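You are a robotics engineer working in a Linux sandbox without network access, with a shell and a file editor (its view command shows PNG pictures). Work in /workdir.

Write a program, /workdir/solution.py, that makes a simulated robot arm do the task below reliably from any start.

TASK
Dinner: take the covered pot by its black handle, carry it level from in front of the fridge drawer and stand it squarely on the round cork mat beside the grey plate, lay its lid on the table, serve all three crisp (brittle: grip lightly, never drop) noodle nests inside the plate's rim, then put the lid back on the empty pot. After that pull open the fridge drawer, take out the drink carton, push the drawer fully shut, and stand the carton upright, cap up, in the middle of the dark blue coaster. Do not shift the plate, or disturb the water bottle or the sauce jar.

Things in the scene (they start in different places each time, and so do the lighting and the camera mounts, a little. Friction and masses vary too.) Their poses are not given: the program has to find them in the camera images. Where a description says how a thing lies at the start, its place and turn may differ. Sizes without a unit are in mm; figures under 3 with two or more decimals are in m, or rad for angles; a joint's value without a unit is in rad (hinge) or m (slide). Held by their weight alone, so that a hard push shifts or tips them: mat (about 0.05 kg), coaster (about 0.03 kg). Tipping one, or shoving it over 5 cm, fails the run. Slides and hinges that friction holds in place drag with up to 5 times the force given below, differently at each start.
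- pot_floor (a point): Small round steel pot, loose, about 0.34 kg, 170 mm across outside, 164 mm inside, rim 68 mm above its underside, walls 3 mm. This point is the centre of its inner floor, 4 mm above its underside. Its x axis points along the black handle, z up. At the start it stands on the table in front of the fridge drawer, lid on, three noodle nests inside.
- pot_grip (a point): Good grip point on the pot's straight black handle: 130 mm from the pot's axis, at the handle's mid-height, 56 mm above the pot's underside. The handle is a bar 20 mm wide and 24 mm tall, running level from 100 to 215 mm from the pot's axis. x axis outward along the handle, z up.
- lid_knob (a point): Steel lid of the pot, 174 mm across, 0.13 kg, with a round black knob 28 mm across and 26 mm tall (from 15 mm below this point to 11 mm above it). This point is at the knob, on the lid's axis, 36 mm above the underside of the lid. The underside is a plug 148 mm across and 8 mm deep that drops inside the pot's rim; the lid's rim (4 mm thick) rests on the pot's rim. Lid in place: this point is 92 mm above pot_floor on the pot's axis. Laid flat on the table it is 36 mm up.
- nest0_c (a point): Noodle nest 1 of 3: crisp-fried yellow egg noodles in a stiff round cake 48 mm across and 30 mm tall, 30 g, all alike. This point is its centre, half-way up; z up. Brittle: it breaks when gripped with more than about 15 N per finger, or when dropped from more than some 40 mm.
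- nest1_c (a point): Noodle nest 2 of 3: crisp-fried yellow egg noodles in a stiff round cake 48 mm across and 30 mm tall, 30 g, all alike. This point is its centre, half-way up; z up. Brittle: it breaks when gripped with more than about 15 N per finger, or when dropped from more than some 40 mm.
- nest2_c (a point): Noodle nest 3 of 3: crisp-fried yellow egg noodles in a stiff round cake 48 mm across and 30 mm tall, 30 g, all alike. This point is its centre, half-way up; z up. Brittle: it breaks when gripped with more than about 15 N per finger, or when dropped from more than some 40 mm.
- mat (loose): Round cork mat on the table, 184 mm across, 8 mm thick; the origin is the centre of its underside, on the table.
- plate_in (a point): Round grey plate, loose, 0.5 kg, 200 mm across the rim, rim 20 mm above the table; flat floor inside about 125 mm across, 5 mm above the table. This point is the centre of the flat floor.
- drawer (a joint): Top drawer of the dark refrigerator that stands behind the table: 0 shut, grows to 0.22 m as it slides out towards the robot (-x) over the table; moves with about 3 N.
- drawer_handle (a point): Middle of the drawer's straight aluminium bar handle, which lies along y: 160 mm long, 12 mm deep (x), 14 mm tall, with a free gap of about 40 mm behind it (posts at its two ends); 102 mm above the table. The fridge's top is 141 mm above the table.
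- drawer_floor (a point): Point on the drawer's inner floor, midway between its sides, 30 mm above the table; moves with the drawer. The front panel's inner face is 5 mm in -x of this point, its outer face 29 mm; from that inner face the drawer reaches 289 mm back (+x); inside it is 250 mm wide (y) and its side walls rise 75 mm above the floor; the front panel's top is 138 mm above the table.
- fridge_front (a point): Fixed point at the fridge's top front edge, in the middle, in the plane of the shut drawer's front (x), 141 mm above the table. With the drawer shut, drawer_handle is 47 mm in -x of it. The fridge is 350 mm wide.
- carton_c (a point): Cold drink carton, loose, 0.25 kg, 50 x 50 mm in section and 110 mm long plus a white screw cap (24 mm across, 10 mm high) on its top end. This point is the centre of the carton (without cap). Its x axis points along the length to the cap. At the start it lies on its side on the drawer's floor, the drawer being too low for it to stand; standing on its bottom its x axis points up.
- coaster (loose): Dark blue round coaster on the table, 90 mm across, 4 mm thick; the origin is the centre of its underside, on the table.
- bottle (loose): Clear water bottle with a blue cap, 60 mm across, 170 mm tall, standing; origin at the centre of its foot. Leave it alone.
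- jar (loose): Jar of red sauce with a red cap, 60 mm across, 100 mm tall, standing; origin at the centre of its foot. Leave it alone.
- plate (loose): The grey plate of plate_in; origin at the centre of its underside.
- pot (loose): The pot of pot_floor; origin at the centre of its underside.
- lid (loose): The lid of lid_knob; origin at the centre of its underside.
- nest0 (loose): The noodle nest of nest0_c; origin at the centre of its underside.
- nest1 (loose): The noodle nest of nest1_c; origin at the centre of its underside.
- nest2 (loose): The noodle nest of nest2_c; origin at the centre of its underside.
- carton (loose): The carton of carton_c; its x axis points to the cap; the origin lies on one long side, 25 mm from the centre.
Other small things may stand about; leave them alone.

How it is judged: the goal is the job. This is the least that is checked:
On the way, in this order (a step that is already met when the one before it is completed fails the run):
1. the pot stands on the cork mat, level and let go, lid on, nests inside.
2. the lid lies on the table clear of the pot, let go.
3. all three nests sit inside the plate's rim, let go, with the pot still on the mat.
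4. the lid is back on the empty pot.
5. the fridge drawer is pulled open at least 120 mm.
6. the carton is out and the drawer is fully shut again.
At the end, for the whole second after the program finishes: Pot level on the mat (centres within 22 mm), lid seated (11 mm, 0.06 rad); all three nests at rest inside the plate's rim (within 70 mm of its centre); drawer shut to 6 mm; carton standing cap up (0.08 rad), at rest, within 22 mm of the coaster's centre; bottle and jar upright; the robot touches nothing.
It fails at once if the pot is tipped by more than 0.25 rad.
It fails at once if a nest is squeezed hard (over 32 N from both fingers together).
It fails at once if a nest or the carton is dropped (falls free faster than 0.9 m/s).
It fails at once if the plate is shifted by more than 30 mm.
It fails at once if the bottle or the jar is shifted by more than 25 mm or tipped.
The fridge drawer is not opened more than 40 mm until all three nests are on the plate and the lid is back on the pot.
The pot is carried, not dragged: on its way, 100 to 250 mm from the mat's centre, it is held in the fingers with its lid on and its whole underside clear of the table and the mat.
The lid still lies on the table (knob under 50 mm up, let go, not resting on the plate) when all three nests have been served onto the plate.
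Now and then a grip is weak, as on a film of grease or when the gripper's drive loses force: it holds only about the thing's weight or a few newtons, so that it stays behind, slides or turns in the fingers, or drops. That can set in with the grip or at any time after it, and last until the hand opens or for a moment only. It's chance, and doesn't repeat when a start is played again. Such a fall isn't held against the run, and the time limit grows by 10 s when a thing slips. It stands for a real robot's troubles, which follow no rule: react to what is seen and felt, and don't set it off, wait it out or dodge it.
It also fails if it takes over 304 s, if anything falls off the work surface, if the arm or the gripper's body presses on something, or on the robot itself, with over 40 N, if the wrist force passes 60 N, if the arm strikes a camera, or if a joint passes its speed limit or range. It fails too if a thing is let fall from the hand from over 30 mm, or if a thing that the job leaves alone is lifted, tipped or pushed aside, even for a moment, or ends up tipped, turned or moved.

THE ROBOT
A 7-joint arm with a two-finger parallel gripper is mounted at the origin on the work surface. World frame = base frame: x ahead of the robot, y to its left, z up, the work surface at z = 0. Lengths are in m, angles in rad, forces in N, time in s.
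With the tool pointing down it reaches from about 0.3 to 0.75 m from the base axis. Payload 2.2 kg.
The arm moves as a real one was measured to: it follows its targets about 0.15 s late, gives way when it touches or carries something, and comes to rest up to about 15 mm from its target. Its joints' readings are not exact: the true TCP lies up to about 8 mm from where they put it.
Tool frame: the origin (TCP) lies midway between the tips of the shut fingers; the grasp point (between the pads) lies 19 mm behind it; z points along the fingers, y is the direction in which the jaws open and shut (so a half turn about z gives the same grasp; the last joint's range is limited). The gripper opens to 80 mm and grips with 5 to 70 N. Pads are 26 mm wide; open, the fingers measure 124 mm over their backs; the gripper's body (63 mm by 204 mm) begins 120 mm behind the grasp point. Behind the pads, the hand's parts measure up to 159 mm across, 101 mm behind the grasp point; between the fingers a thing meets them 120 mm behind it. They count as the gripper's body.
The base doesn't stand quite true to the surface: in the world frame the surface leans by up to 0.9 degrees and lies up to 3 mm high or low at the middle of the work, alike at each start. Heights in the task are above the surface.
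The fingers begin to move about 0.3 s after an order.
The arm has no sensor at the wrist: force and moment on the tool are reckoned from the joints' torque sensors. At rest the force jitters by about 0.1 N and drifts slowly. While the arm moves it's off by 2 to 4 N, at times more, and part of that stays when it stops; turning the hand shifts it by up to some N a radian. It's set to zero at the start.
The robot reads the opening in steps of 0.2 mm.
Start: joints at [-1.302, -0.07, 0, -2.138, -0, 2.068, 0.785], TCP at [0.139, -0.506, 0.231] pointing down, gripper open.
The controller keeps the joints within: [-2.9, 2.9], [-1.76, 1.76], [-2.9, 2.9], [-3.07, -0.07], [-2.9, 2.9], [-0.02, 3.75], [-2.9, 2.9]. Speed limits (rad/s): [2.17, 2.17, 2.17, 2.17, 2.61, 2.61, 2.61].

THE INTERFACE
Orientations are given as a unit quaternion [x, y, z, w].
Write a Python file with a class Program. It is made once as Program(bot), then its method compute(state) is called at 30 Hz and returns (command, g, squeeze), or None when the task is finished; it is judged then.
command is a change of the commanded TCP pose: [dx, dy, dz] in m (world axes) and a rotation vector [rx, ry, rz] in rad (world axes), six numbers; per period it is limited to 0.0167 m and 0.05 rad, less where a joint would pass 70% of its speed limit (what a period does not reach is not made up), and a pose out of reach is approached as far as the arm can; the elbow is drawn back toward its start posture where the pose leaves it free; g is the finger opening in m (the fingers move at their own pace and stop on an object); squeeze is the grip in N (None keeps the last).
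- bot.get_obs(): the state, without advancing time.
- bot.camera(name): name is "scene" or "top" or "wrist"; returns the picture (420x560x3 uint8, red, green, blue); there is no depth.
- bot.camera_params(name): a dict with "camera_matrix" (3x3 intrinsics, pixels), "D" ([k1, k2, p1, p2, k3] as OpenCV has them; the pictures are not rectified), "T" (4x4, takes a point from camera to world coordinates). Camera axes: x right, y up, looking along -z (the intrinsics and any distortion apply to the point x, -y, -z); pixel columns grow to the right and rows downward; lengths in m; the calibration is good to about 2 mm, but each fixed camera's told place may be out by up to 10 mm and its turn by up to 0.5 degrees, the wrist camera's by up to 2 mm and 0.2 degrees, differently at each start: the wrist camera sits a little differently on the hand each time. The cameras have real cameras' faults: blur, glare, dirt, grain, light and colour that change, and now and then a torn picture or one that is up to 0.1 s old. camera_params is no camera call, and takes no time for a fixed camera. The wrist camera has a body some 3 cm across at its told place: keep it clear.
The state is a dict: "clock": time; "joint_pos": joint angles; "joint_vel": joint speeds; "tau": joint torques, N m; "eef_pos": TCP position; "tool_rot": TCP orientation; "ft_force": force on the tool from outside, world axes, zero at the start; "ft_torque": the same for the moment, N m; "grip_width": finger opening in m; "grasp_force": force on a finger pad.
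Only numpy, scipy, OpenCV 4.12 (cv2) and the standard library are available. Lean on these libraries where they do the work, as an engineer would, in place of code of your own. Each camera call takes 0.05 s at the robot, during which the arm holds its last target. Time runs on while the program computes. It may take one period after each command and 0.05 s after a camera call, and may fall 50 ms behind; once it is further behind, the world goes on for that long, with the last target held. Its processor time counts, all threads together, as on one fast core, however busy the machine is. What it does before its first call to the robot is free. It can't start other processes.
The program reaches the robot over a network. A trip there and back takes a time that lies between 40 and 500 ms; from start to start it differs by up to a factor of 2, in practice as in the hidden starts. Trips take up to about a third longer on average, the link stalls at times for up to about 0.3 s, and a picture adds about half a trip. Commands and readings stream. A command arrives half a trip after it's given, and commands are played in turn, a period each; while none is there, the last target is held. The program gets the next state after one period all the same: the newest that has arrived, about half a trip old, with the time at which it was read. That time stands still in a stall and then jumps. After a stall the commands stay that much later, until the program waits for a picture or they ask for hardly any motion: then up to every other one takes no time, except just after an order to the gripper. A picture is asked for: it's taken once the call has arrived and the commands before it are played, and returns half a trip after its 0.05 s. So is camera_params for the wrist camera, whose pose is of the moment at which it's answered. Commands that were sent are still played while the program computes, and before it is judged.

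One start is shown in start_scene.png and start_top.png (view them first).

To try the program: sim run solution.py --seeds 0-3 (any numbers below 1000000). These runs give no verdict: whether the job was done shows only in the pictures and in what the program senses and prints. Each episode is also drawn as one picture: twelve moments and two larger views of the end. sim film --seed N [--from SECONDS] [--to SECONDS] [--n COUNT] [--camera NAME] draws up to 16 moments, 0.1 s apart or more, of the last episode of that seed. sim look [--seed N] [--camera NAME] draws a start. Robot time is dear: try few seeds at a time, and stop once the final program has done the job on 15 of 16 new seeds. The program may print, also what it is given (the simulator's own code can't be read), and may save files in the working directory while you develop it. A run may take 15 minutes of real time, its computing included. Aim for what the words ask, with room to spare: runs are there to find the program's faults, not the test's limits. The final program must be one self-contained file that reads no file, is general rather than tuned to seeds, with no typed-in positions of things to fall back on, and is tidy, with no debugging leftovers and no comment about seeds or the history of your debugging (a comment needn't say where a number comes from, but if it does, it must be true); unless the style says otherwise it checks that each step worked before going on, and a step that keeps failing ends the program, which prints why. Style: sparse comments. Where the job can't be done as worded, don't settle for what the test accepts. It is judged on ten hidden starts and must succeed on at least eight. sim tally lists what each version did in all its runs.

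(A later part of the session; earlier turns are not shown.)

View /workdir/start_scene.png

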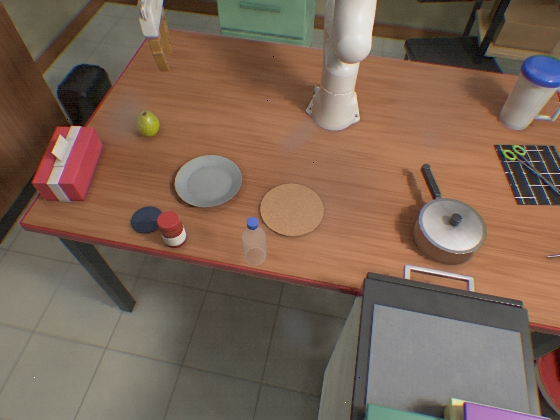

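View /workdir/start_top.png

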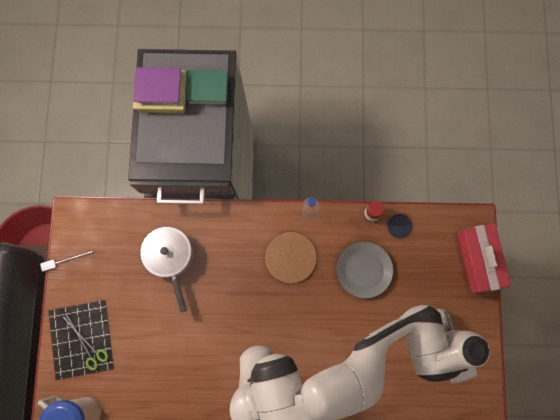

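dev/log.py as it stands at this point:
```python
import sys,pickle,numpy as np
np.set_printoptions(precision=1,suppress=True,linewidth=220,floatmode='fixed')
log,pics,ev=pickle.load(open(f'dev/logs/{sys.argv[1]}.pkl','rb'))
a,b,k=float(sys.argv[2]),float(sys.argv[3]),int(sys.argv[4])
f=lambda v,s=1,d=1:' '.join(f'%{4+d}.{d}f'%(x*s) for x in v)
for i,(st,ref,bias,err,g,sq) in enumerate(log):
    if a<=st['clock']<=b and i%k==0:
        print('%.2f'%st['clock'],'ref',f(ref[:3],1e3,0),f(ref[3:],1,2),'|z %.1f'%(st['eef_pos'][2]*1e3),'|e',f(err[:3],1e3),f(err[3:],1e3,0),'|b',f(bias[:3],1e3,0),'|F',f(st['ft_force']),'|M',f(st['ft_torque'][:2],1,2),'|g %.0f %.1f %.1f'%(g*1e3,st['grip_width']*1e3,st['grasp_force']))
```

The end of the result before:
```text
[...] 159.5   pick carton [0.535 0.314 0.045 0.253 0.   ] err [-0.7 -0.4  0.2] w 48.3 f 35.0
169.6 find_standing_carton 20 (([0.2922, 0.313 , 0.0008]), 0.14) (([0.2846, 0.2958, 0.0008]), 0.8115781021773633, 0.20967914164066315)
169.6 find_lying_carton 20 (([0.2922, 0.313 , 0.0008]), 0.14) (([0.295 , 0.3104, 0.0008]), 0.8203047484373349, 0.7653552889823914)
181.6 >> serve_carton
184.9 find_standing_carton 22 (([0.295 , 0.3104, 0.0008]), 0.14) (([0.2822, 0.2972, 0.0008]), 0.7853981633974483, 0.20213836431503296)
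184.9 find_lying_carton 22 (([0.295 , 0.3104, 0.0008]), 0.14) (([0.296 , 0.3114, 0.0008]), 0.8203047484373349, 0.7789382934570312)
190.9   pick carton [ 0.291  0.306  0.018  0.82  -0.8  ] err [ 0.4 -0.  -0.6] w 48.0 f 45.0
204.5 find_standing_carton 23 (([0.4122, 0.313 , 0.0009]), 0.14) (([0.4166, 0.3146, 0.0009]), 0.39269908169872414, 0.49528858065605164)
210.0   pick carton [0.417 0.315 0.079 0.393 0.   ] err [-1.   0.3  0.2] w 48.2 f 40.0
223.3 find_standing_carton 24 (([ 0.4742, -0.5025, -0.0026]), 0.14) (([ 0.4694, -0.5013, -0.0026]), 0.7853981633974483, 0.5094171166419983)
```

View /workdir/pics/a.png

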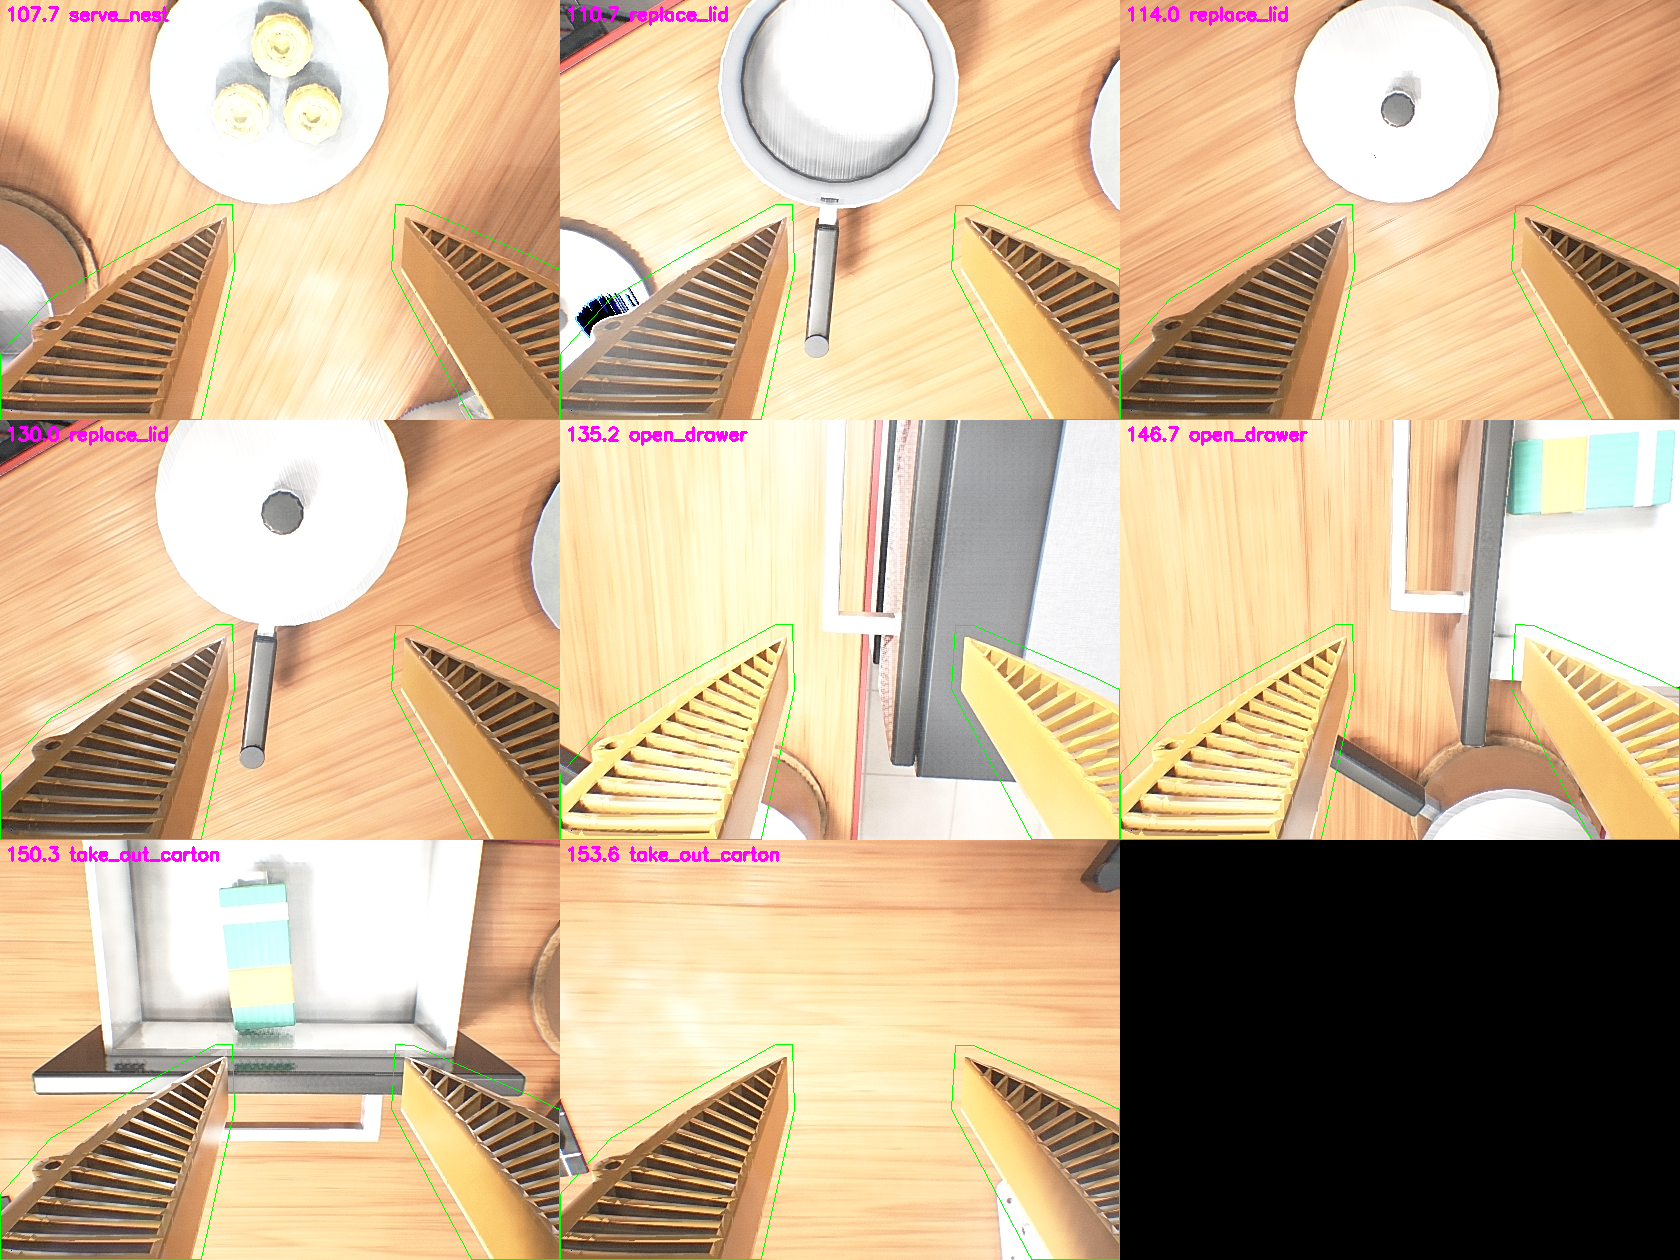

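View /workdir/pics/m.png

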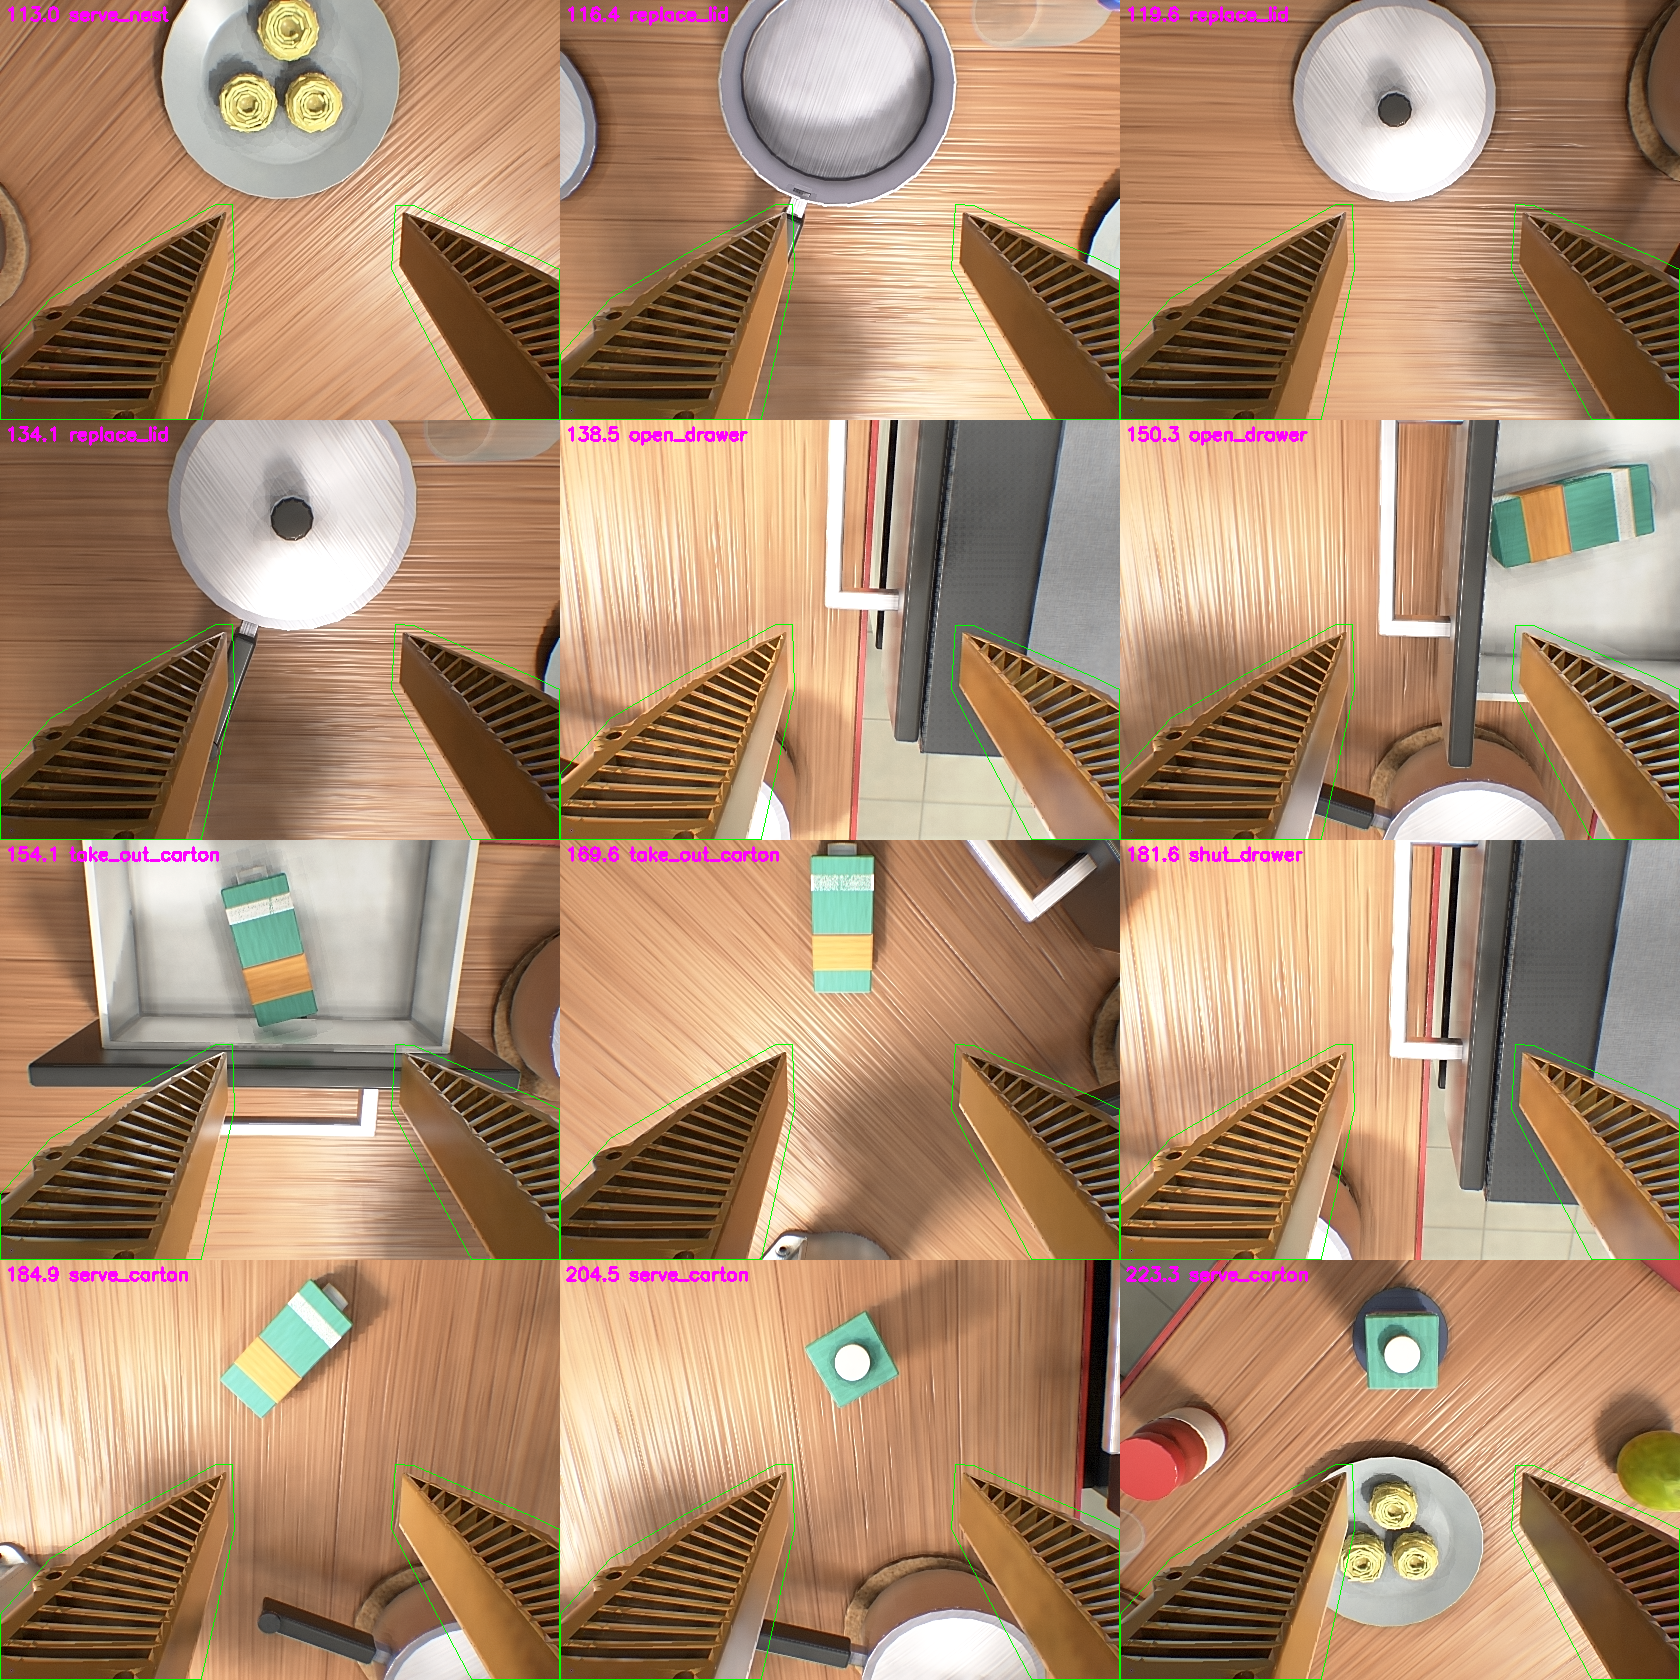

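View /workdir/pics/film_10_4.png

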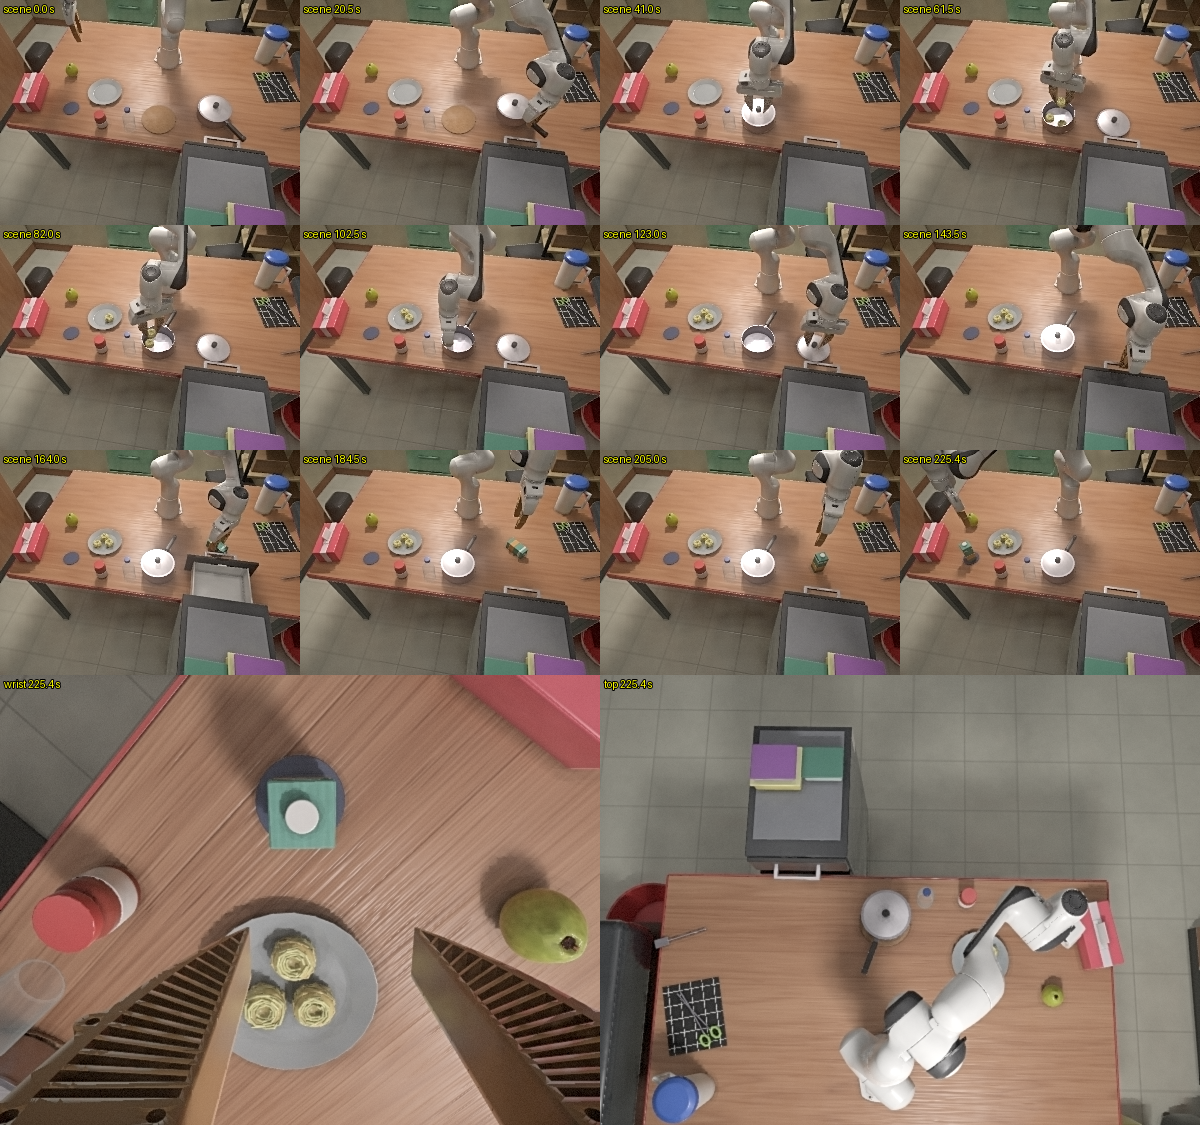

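```bash
cd /workdir; rm pics/look_*; for s in $(seq 40 69); do sim look --seed $s --camera wrist; done | awk '{print $2}' > /tmp/l.txt; python3 -c "
import cv2,numpy as np
im=[cv2.resize(cv2.imread(f.strip()),None,fx=.55,fy=.55,interpolation=cv2.INTER_AREA) for f in open('/tmp/l.txt')]
cv2.imwrite('pics/m.png',np.vstack([np.hstack(im[i*6:i*6+6]) for i in range(5)]))"; python3 dev/log.py 28329 18 29 8;  python3 dev/log.py 28329 172 180 6; python3 dev/log.py 28329 191 201 8
```

View /workdir/pics/m.png

```text
18.16 ref  494  368   37   0.70   0.00 |z 35.7 |e  -1.2  -1.9   1.3   -4    2    4 |b    2    7   -2 |F   6.5   0.6   1.1 |M   0.06  -0.85 |g 0 17.6 69.8
18.43 ref  494  368   40   0.70   0.00 |z 35.6 |e  -1.2  -1.9   1.3   -4    2    4 |b    2    6   -1 |F   6.1   0.2   2.4 |M  -0.07  -0.71 |g 0 17.6 69.8
18.69 ref  494  368   52   0.70   0.00 |z 35.8 |e  -1.5  -1.8   4.9   -4    3    4 |b    1    5   -0 |F   5.7   0.1  -2.2 |M  -0.03  -0.68 |g 0 17.6 69.8
18.96 ref  494  368   63   0.70   0.00 |z 43.4 |e  -6.0  -3.5  10.3  -10   13    3 |b   -1    3    1 |F   6.7   0.5  -4.5 |M   0.27  -1.23 |g 0 17.6 70.0
19.23 ref  494  368   65   0.70   0.00 |z 55.5 |e  -5.5  -3.3   8.4   -9   14    1 |b   -6    1    2 |F   6.5   1.3  -5.5 |M   0.54  -1.31 |g 0 17.6 70.0
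19.49 ref  494  368   65   0.70   0.00 |z 57.2 |e  -1.6  -1.2   7.8   -2    3    1 |b   -8   -1    8 |F   6.6   1.4  -5.1 |M   0.53  -1.36 |g 0 17.6 70.0
19.76 ref  494  368   65   0.70   0.00 |z 63.1 |e  -0.3  -0.1   1.8    0   -0    1 |b   -8   -1   11 |F   6.1   1.8  -5.5 |M   0.62  -1.31 |g 0 17.6 70.0
20.02 ref  494  368   65   0.70   0.00 |z 66.9 |e   0.2   0.1  -2.0    1   -1    1 |b   -8   -1   11 |F   5.8   2.5  -5.2 |M   0.71  -1.26 |g 0 17.6 70.0
20.29 ref  492  366   65   0.74   0.00 |z 66.3 |e   0.5   0.3  -1.4    2   -2    1 |b   -8   -1   10 |F   6.0   2.0  -5.3 |M   0.65  -1.30 |g 0 17.6 70.0
20.56 ref  487  360   66   0.84   0.00 |z 64.3 |e   0.7  -0.2   0.9    5   -6    8 |b   -8   -1   10 |F   7.5   1.9  -4.9 |M   0.63  -1.52 |g 0 17.6 70.0
20.82 ref  477  350   66   1.00   0.00 |z 64.7 |e   1.7  -0.9   1.1   10  -12   16 |b   -8   -1   10 |F   6.7   1.2  -3.7 |M   0.52  -1.36 |g 0 17.6 70.0
21.09 ref  463  334   67   1.19   0.00 |z 66.1 |e   2.9   1.8   0.5   20  -22   26 |b   -8   -1   10 |F   5.0   3.2  -3.7 |M   0.89  -1.10 |g 0 17.6 70.0
21.36 ref  447  314   68   1.39   0.00 |z 67.3 |e   4.3   3.7   0.2   27  -33   30 |b   -8   -1   10 |F   6.2   3.8  -6.2 |M   1.17  -1.26 |g 0 17.6 70.0
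21.62 ref  432  292   69   1.56   0.00 |z 68.1 |e   4.7   4.3   0.4   27  -35   29 |b   -8   -1   10 |F   7.4   4.2  -4.9 |M   1.20  -1.34 |g 0 17.6 70.0
21.89 ref  420  271   70   1.70   0.00 |z 69.2 |e   5.9   4.8   0.1   25  -37   23 |b   -8   -1   10 |F   6.2   3.6  -4.7 |M   1.07  -1.11 |g 0 17.6 70.0
22.16 ref  408  250   70   1.83   0.00 |z 69.8 |e   7.4   4.1   0.1   21  -38   16 |b   -7   -1   10 |F   7.3   3.6  -5.1 |M   1.09  -1.21 |g 0 17.6 70.0
22.43 ref  396  223   70   1.98   0.00 |z 69.6 |e   8.1   3.9   0.5   19  -39   13 |b   -7   -1   10 |F   6.3   4.8  -5.6 |M   1.27  -0.97 |g 0 17.6 70.0
22.69 ref  383  187   70   2.16   0.00 |z 69.2 |e   8.0   4.8   0.8   19  -40   15 |b   -7   -1   10 |F   6.8   5.2  -6.1 |M   1.33  -0.97 |g 0 17.6 70.0
22.96 ref  371  144   70   2.36   0.00 |z 68.8 |e   8.5   5.4   1.1   16  -45   23 |b   -6   -2   10 |F   6.5   5.0  -5.5 |M   1.21  -0.91 |g 0 17.6 70.0
23.23 ref  364  102   70   2.55   0.00 |z 69.2 |e  10.7   3.8   0.6    2  -53   34 |b   -6   -2   10 |F   5.5   5.2  -4.1 |M   1.11  -0.78 |g 0 17.6 70.0
23.49 ref  360   68   70   2.69   0.00 |z 69.9 |e  12.1   3.3  -0.1   -4  -54   33 |b   -5   -2   10 |F   5.1   4.7  -5.6 |M   0.93  -0.62 |g 0 17.6 70.0
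23.76 ref  359   47   70   2.77   0.00 |z 70.4 |e  12.6   2.8  -0.8   -6  -51   23 |b   -4   -2   10 |F   3.5   4.8  -5.4 |M   0.88  -0.31 |g 0 17.6 70.0
24.02 ref  359   41   70   2.79   0.00 |z 70.6 |e  12.0   1.8  -1.0   -7  -45    8 |b   -1   -2   10 |F   3.1   5.7  -4.8 |M   0.96  -0.23 |g 0 17.6 70.0
24.29 ref  359   41   70   2.79   0.00 |z 70.5 |e   8.6   0.9  -0.9   -7  -30   -6 |b    6   -2    9 |F   3.6   5.5  -4.9 |M   0.95  -0.25 |g 0 17.6 70.0
24.56 ref  359   41   68   2.79   0.00 |z 70.8 |e   2.6   0.7  -1.2   -8   -6  -11 |b   10   -1    9 |F   3.9   5.4  -5.5 |M   0.87  -0.20 |g 0 17.6 70.0
24.82 ref  359   41   57   2.79   0.00 |z 69.9 |e   0.5   0.2  -3.4   -9    8  -13 |b   10   -1    8 |F   4.2   5.9  -5.2 |M   0.96  -0.17 |g 0 17.6 70.0
25.09 ref  359   41   56   2.79   0.00 |z 61.8 |e   2.4   0.6  -5.2   -5   11  -14 |b   11   -1    7 |F   4.3   5.8  -5.6 |M   0.96  -0.15 |g 0 17.6 70.0
25.36 ref  359   41   56   2.79   0.00 |z 58.3 |e   1.5   1.1  -2.7    0   10  -15 |b   13   -1    5 |F   3.2   5.3  -4.8 |M   0.88  -0.08 |g 0 17.6 70.0
25.62 ref  359   41   56   2.79   0.00 |z 57.6 |e  -0.4   1.5  -2.0    4    9  -10 |b   13    0    3 |F   3.6   5.5  -4.5 |M   0.91  -0.21 |g 0 17.6 70.0
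25.89 ref  359   41   56   2.79   0.00 |z 56.9 |e  -2.0   1.4  -1.3    8    8   -6 |b   12    1    2 |F   4.1   6.0  -2.5 |M   1.01  -0.47 |g 0 17.6 70.0
26.16 ref  359   41   56   2.79   0.00 |z 56.6 |e  -2.2   1.1  -1.0    8    7   -3 |b   11    2    2 |F   4.7   6.7  -2.2 |M   1.12  -0.72 |g 0 17.6 70.0
26.43 ref  359   41   56   2.79   0.00 |z 56.6 |e  -2.2   0.1  -1.0    5    6    5 |b    9    2    1 |F   4.8   6.4  -3.6 |M   1.04  -0.78 |g 0 17.6 70.0
26.69 ref  359   41   56   2.79   0.00 |z 56.6 |e  -2.1  -0.4  -1.0    2    6   10 |b    8    2    1 |F   4.1   6.6  -2.9 |M   1.06  -0.75 |g 0 17.6 70.0
26.96 ref  359   41   53   2.79   0.00 |z 56.4 |e  -1.9  -0.5  -0.8    2    5   12 |b    6    2    1 |F   4.2   6.8  -2.8 |M   1.07  -0.84 |g 0 17.6 70.0
27.23 ref  359   41   48   2.79   0.00 |z 54.8 |e  -1.1  -0.2  -2.4    3    2    8 |b    5    2    1 |F   4.2   6.9   0.0 |M   1.05  -1.01 |g 0 17.6 70.0
27.49 ref  359   41   44   2.79   0.00 |z 50.3 |e   0.5  -0.2  -2.5    3   -4    5 |b    5    2    1 |F   3.0   6.2   1.0 |M   0.94  -0.75 |g 0 17.6 70.0
27.76 ref  359   41   39   2.79   0.00 |z 45.9 |e   0.9  -0.1  -2.9    2   -3    3 |b    6    2    1 |F   2.8   5.2   0.4 |M   0.77  -0.73 |g 0 17.6 70.0
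28.02 ref  359   41   34   2.79   0.00 |z 41.6 |e   0.1  -0.1  -3.4    1   -0    3 |b    6    2    1 |F   1.8   4.7   1.3 |M   0.72  -0.65 |g 0 17.6 70.0
28.29 ref  359   41   32   2.79   0.00 |z 39.4 |e  -1.4  -0.3  -6.0   -1    4    4 |b    6    2    1 |F   0.9   3.8   5.2 |M   0.62  -0.12 |g 0 17.6 70.0
28.56 ref  359   41   35   2.79   0.00 |z 39.4 |e  -1.4  -0.3  -6.7   -2    4    4 |b    6    2    1 |F   0.8   3.7   5.4 |M   0.67  -0.13 |g 46 17.6 70.0
28.82 ref  359   41   35   2.79   0.00 |z 39.5 |e  -1.4  -0.3  -4.9   -1    4    4 |b    6    2    1 |F   1.5   3.8   2.5 |M   0.73  -0.34 |g 46 17.6 70.1
172.12 ref  354  312   86   0.00   0.00 |z 84.8 |e   4.9   2.1   1.5    4  -19   -6 |b    2    8    2 |F   5.9  -0.7  -1.9 |M  -0.07  -0.87 |g 0 0.5 0.0
172.32 ref  355  312   86   0.00   0.00 |z 85.3 |e   1.5  -0.9   0.5   -2  -11   -1 |b    4    8    3 |F   4.6  -0.4  -1.0 |M  -0.03  -0.72 |g 0 0.5 0.0
172.52 ref  367  312   86   0.00   0.00 |z 86.4 |e  -0.2  -2.3  -0.5   -6   -7    2 |b    4    7    3 |F   4.8  -0.8  -0.4 |M  -0.10  -0.67 |g 0 0.5 0.0
172.72 ref  384  312   86   0.00   0.00 |z 89.6 |e   4.0  -3.0  -3.8  -12    1   10 |b    4    6    2 |F   4.2   0.2  -0.1 |M   0.00  -0.58 |g 0 0.5 0.0
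172.92 ref  402  312   86   0.00   0.00 |z 92.7 |e   4.3  -1.6  -6.9  -20    9   30 |b    4    5   -0 |F   4.7  -0.4   0.3 |M  -0.09  -0.63 |g 0 0.5 0.0
173.12 ref  420  312   86   0.00   0.00 |z 91.6 |e  13.6  -1.7  -5.7  -14    3   26 |b    4    5   -2 |F  -6.9  -1.7   5.9 |M  -0.49   2.44 |g 0 0.5 5.0
173.32 ref  438  312   86   0.00   0.00 |z 91.2 |e  16.2  -1.5  -5.4  -12    1   18 |b    4    4   -4 |F  -6.6  -0.8   6.6 |M  -0.24   2.43 |g 0 0.5 5.1
173.52 ref  456  312   86   0.00   0.00 |z 90.7 |e  14.8  -1.4  -4.9  -11    1   12 |b    4    4   -6 |F  -6.2  -2.4   8.6 |M  -0.60   2.28 |g 0 0.5 5.1
173.72 ref  474  312   86   0.00   0.00 |z 90.6 |e  14.8  -1.3  -4.7   -9    1    8 |b    4    3   -8 |F  -5.1  -1.9  10.6 |M  -0.57   2.19 |g 0 0.5 5.1
173.92 ref  492  312   86   0.00   0.00 |z 89.1 |e  15.4  -1.4  -3.2   -7    0    4 |b    4    3   -9 |F  -5.1  -0.8   9.6 |M  -0.34   2.13 |g 0 0.5 5.1
174.12 ref  510  312   86   0.00   0.00 |z 87.4 |e  15.5  -1.5  -1.5   -5    0    2 |b    4    2  -10 |F  -4.6  -1.3  10.6 |M  -0.41   2.10 |g 0 0.5 5.1
174.32 ref  528  312   86   0.00   0.00 |z 87.2 |e  15.4  -1.4  -1.3   -3    1    1 |b    4    2  -10 |F  -4.9  -2.5   9.5 |M  -0.49   2.08 |g 0 0.5 5.1
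174.52 ref  546  312   86   0.00   0.00 |z 87.2 |e  15.4  -1.2  -1.3   -2    2    0 |b    4    2  -10 |F  -4.9  -1.0  10.5 |M  -0.28   2.11 |g 0 0.5 5.1
174.72 ref  564  312   86   0.00   0.00 |z 87.3 |e  15.4  -1.1  -1.4   -1    2   -1 |b    4    1  -11 |F  -4.2  -0.8  10.2 |M  -0.18   1.99 |g 0 0.5 5.1
174.92 ref  582  312   86   0.00   0.00 |z 87.2 |e  15.5  -0.9  -1.3   -0    3   -2 |b    4    1  -11 |F  -6.2  -0.6  11.2 |M  -0.13   2.31 |g 0 0.5 5.1
175.12 ref  586  312   86   0.00   0.00 |z 86.3 |e  15.9  -0.7  -0.4    1    3   -2 |b    4    1  -11 |F  -4.8  -0.2   9.8 |M   0.01   2.04 |g 0 0.5 4.9
175.32 ref  593  312   86   0.00   0.00 |z 82.9 |e  13.5  -0.6   2.9    4   -1   -2 |b    4    1  -11 |F  -4.7  -0.2   8.9 |M  -0.12   1.96 |g 0 0.5 4.9
175.52 ref  600  312   86   0.00   0.00 |z 82.9 |e  15.0  -0.5   3.0    6   -3   -2 |b    4    1   -9 |F  -5.0   0.9   7.9 |M   0.08   2.03 |g 0 0.5 4.9
175.72 ref  607  312   86   0.00   0.00 |z 82.9 |e  17.0  -0.1   2.9    8   -7   -4 |b    4    0   -8 |F  -8.6   2.0   8.8 |M   0.51   3.13 |g 0 0.5 6.8
175.92 ref  614  312   86   0.00   0.00 |z 83.3 |e  24.0   0.1   2.6   14  -19   -6 |b    4    0   -6 |F -11.6   2.4   6.0 |M   0.66   3.88 |g 0 0.5 8.3
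176.12 ref  621  312   86   0.00   0.00 |z 83.5 |e  30.8   0.4   2.4   18  -28   -7 |b    4    0   -5 |F -15.4   1.8   6.1 |M   0.60   4.96 |g 0 0.5 10.2
176.32 ref  628  312   86   0.00   0.00 |z 83.6 |e  37.6   0.3   2.3   14  -34   -5 |b    4    1   -4 |F -19.2   2.3   6.1 |M   0.71   5.99 |g 0 0.5 12.0
176.52 ref  629  312   86   0.00   0.00 |z 83.7 |e  44.3   0.2   2.2    9  -36   -3 |b    4    1   -4 |F -22.2   2.5   6.3 |M   0.77   6.79 |g 0 0.5 13.3
176.72 ref  614  312   85   0.00   0.00 |z 83.7 |e  47.2   0.1   2.1    7  -37   -2 |b    4    1   -4 |F -21.9   1.7   6.5 |M   0.53   6.73 |g 0 0.5 13.2
176.92 ref  588  312   85   0.00   0.00 |z 83.2 |e  36.6  -0.1   2.3    7  -38   -3 |b    4    1   -4 |F -13.1   0.5   9.2 |M   0.20   4.34 |g 0 0.5 9.2
177.12 ref  565  312   84   0.00   0.00 |z 82.6 |e  12.2  -0.9   2.1   -6  -13   -5 |b    4    1   -4 |F   1.0  -0.6   4.9 |M  -0.06   0.41 |g 0 0.5 2.1
177.32 ref  557  312   84   0.00   0.00 |z 74.1 |e  -4.3   0.4   9.9  -13   16  -15 |b    4    1   -4 |F   5.2  -1.5  -1.2 |M  -0.24  -0.71 |g 0 0.5 0.0
177.52 ref  557  312   87   0.00   0.00 |z 74.6 |e  -2.9  -0.8   9.1  -14   23  -20 |b    3    0   -0 |F   4.3  -0.7   0.5 |M  -0.16  -0.55 |g 0 0.5 0.0
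177.72 ref  557  312  121   0.00   0.00 |z 81.1 |e  -3.1  -0.9   4.2  -18   30  -16 |b    2    0    2 |F   5.3  -0.6  -1.4 |M  -0.08  -0.71 |g 0 0.5 0.0
177.92 ref  557  312  179   0.00   0.00 |z 108.9 |e  -8.1  -3.8   4.4  -26   44   -9 |b    1   -0    2 |F   3.9   0.8  -2.4 |M   0.06  -0.47 |g 0 0.5 0.0
178.12 ref  557  312  222   0.00   0.00 |z 171.6 |e  -8.3  -4.5  -2.0  -27   43   -5 |b    0   -1    2 |F   4.5   0.4  -0.7 |M   0.04  -0.59 |g 80 0.5 0.0
178.32 ref  558  311  230   0.03   0.00 |z 223.9 |e  -3.1  -2.1  -6.7  -25   37   -4 |b   -0   -1    2 |F   5.2  -1.2   2.2 |M  -0.25  -0.68 |g 80 0.5 0.0
178.52 ref  561  309  230   0.09   0.00 |z 233.3 |e   0.8  -0.2  -3.3  -17   26   13 |b   -1   -1    2 |F   5.1   0.8  -0.5 |M   0.10  -0.69 |g 80 8.2 0.0
178.72 ref  565  305  230   0.21   0.00 |z 231.0 |e   3.7   0.2  -1.0   -7   19   30 |b   -0   -1    2 |F   4.6   1.0  -1.2 |M   0.15  -0.67 |g 80 27.8 0.0
178.92 ref  571  299  230   0.37   0.00 |z 230.8 |e   2.7   0.8  -0.8   -3   16   40 |b   -0   -1    1 |F   4.0   0.2   0.3 |M  -0.02  -0.50 |g 80 47.8 0.0
179.12 ref  579  293  230   0.57   0.00 |z 230.7 |e   1.6   2.1  -0.7   -1   15   49 |b   -0   -1    1 |F   4.9  -0.3  -0.3 |M  -0.07  -0.66 |g 80 67.8 0.0
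179.32 ref  587  286  230   0.79   0.00 |z 230.8 |e   1.6   2.1  -0.8   -1   15   56 |b   -0   -1    1 |F   6.0   0.8  -0.1 |M   0.07  -0.82 |g 80 79.7 0.0
179.52 ref  596  279  230   1.00   0.00 |z 230.8 |e   1.4   2.3  -0.8   -1   16   61 |b   -0   -1    1 |F   4.8  -0.3  -0.3 |M  -0.07  -0.65 |g 80 80.0 0.0
179.72 ref  603  272  230   1.20   0.00 |z 230.8 |e   1.2   2.2  -0.8   -1   16   62 |b    0   -1    1 |F   6.3   0.7  -0.1 |M   0.04  -0.86 |g 80 80.0 0.0
179.92 ref  609  267  230   1.36   0.00 |z 230.8 |e   1.1   1.9  -0.8   -2   15   59 |b    0   -1    1 |F   5.6   1.7  -1.0 |M   0.23  -0.78 |g 80 80.0 0.0
191.23 ref  291  306   44   0.82  -0.80 |z 18.9 |e  -0.1  -0.2   1.5   -4    4    0 |b   -2    4    0 |F   7.2   1.4  -4.2 |M   1.63  -1.90 |g 27 48.0 44.9
191.50 ref  291  306   58   0.83  -0.80 |z 37.7 |e  -6.5  -5.9   9.6  -24   24   -0 |b   -4    2    0 |F   8.0   1.1  -3.9 |M   1.62  -1.96 |g 27 48.0 44.9
191.77 ref  294  306   59   0.88  -0.78 |z 52.8 |e  -3.1  -4.5   5.1  -24   21    3 |b   -7   -1    2 |F   7.2   1.5  -2.1 |M   1.44  -1.77 |g 27 48.0 44.9
192.03 ref  300  306   61   1.00  -0.74 |z 51.7 |e   6.5  -4.5   7.3  -15  -12   28 |b   -7   -2    4 |F   8.4   2.9  -5.0 |M   1.89  -1.99 |g 27 48.0 44.9
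192.30 ref  309  307   64   1.18  -0.68 |z 60.9 |e   9.7  -2.4   0.2    9  -32   41 |b   -7   -3    4 |F   7.5   2.1  -2.2 |M   1.57  -1.58 |g 27 48.0 44.9
192.57 ref  321  308   68   1.40  -0.60 |z 64.8 |e   9.9  -1.4  -0.5   19  -30   48 |b   -6   -3    4 |F   7.1   2.9  -4.8 |M   2.06  -1.37 |g 27 48.0 44.9
192.83 ref  332  310   71   1.62  -0.53 |z 68.0 |e   9.2   0.1   0.1   21  -27   54 |b   -6   -3    4 |F   6.3   4.6  -1.6 |M   1.81  -0.96 |g 27 48.0 44.9
193.10 ref  341  311   75   1.81  -0.46 |z 71.4 |e   8.3   2.6   0.4   19  -26   54 |b   -6   -3    3 |F   5.7   3.9  -3.9 |M   1.91  -0.59 |g 27 48.0 44.9
193.37 ref  348  313   77   1.94  -0.39 |z 74.2 |e  10.2   2.8   0.8   17  -24   43 |b   -6   -3    3 |F   6.0   4.7  -4.5 |M   1.88  -0.39 |g 27 48.0 44.9
193.63 ref  356  314   77   1.99  -0.28 |z 75.5 |e   7.6   4.5   1.3   19  -21   28 |b   -6   -2    3 |F   5.0   4.8  -2.4 |M   1.49  -0.33 |g 27 48.0 44.9
193.90 ref  365  315   77   2.00  -0.10 |z 75.7 |e   2.0   8.0   1.3   33   -8    4 |b   -6   -2    3 |F   5.9   6.2  -3.6 |M   1.54  -0.50 |g 27 48.0 44.9
194.17 ref  376  317   76   2.00   0.12 |z 74.3 |e   2.7   9.5   2.1   36  -17   -4 |b   -6   -1    4 |F   5.6   4.0  -2.3 |M   0.78  -0.83 |g 27 48.0 44.9
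194.43 ref  388  318   76   2.00   0.36 |z 73.6 |e   5.2  11.6   2.4   34  -28   -8 |b   -6   -1    4 |F   5.3   4.8  -1.8 |M   0.33  -1.07 |g 27 48.0 44.9
194.70 ref  398  319   77   2.00   0.56 |z 75.8 |e   4.5  15.8   0.6   30    5   -3 |b   -6   -0    4 |F   6.0   4.7  -1.6 |M  -0.14  -1.40 |g 27 48.0 44.9
194.97 ref  405  320   78   2.00   0.70 |z 73.8 |e   7.9  16.0   3.2   40    8   -8 |b   -6    1    4 |F   6.1   3.7  -1.8 |M  -0.75  -1.55 |g 27 48.0 44.9
195.23 ref  408  320   78   2.00   0.76 |z 72.9 |e   7.2  13.2   4.8   36    4  -14 |b   -6    2    4 |F   5.1   4.5  -1.0 |M  -0.86  -1.51 |g 27 48.0 44.9
195.50 ref  409  320   78   2.00   0.77 |z 73.9 |e   6.5   8.4   4.0   24    0  -17 |b   -3    7    6 |F   5.8   3.4  -2.1 |M  -1.21  -1.64 |g 27 48.0 44.9
195.77 ref  409  320   78   2.00   0.77 |z 77.1 |e   4.3   1.7   0.9    8   -0  -13 |b    1   10    8 |F   6.7   4.3  -2.5 |M  -1.19  -1.76 |g 27 48.0 44.9
196.03 ref  409  320   77   2.00   0.77 |z 79.0 |e   1.0  -1.0  -1.1   -2   -1   -4 |b    2   10    7 |F   6.8   2.6  -4.0 |M  -1.57  -1.76 |g 27 48.0 44.9
196.30 ref  409  320   65   2.00   0.77 |z 77.8 |e   0.7  -0.8  -1.6   -6   -5   -2 |b    3    9    7 |F   7.0   2.8  -3.2 |M  -1.51  -1.77 |g 27 48.0 44.9
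196.57 ref  409  320   58   2.00   0.77 |z 67.9 |e   4.7  -0.7  -4.0  -12  -18   -8 |b    4    9    7 |F   7.1   3.1  -3.5 |M  -1.50  -1.85 |g 27 48.0 44.9
196.83 ref  409  320   58   2.00   0.77 |z 61.8 |e   3.0  -1.7  -3.9  -15  -18  -10 |b    7    8    5 |F   7.0   4.5  -2.2 |M  -1.21  -1.83 |g 27 48.0 44.9
197.10 ref  409  320   58   2.00   0.77 |z 61.1 |e  -1.6  -2.6  -3.2  -11   -4   -5 |b    8    7    3 |F   6.5   4.0  -2.2 |M  -1.25  -1.69 |g 27 48.0 44.9
197.37 ref  409  320   58   2.00   0.77 |z 59.9 |e  -3.3  -2.3  -1.9   -7    3   -1 |b    6    5    1 |F   7.0   3.9  -2.9 |M  -1.32  -1.77 |g 27 48.0 44.9
197.63 ref  409  320   58   2.00   0.77 |z 57.6 |e  -1.5  -1.2   0.4   -5    1    2 |b    4    4    0 |F   7.0   4.3  -2.5 |M  -1.23  -1.74 |g 27 48.0 44.9
197.90 ref  409  320   55   2.00   0.77 |z 56.8 |e  -0.8  -1.0   1.1   -4    0    4 |b    3    3    0 |F   7.0   4.4  -2.7 |M  -1.24  -1.75 |g 27 48.0 44.9
198.17 ref  409  320   50   2.00   0.77 |z 55.8 |e  -0.2  -0.7  -1.5   -4    0    6 |b    3    3    0 |F   7.1   4.0  -0.7 |M  -0.97  -1.66 |g 27 48.0 44.9
198.43 ref  409  320   45   2.00   0.77 |z 55.6 |e  -0.0  -0.7  -6.1   -7    0    6 |b    3    3    0 |F   7.1   3.1   2.6 |M  -0.57  -1.33 |g 27 48.0 44.9
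198.70 ref  409  320   47   2.00   0.77 |z 55.5 |e   0.2  -0.9 -10.7  -10   -0    6 |b    3    3    0 |F   7.3   2.9   5.3 |M  -0.20  -1.14 |g 27 48.0 44.9
198.97 ref  409  320   48   2.00   0.77 |z 55.7 |e  -0.1  -1.0  -8.0  -11   -1    7 |b    3    3    0 |F   6.8   2.3   2.3 |M  -0.83  -1.23 |g 76 48.0 45.0
199.23 ref  409  320   48   2.00   0.77 |z 55.7 |e  -0.3  -1.5  -7.9  -12   -0    8 |b    3    3    0 |F   6.1   3.0  -0.5 |M  -0.96  -1.33 |g 76 50.4 0.8
199.50 ref  409  320   48   2.00   0.77 |z 51.9 |e   0.3  -2.0  -4.2   -8   -1    8 |b    3    3    0 |F   6.9   3.6  -1.7 |M  -1.03  -1.53 |g 76 73.9 0.0
199.77 ref  411  316   52   2.00   0.77 |z 52.1 |e  -0.3  -1.9  -4.3   -9   -0   10 |b    3    1   -3 |F   6.7   3.4  -1.2 |M  -1.02  -1.48 |g 76 76.0 0.0
200.03 ref  418  301   70   2.00   0.77 |z 51.4 |e  -1.0  -1.0   2.2   -3    5    9 |b    3    0   -4 |F   4.8   5.0  -1.4 |M  -0.82  -1.25 |g 76 76.0 0.0
200.30 ref  427  282   91   2.00   0.77 |z 61.4 |e  -9.4  -1.4  11.6    3   32    4 |b    0    1   -2 |F   7.3   2.2   0.3 |M  -1.06  -1.58 |g 76 76.0 0.0
200.57 ref  430  273  101   2.00   0.77 |z 87.4 |e  -7.0  -2.1   6.1   -3   31   -2 |b   -4    2    1 |F   5.0   3.5  -0.1 |M  -0.88  -1.20 |g 76 76.0 0.0
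200.83 ref  431  273  105   2.00   0.77 |z 97.7 |e  -0.8  -3.1   3.8   -3   16   -5 |b   -7    1    2 |F   6.1   3.2   0.5 |M  -0.88  -1.42 |g 76 76.0 0.0
```

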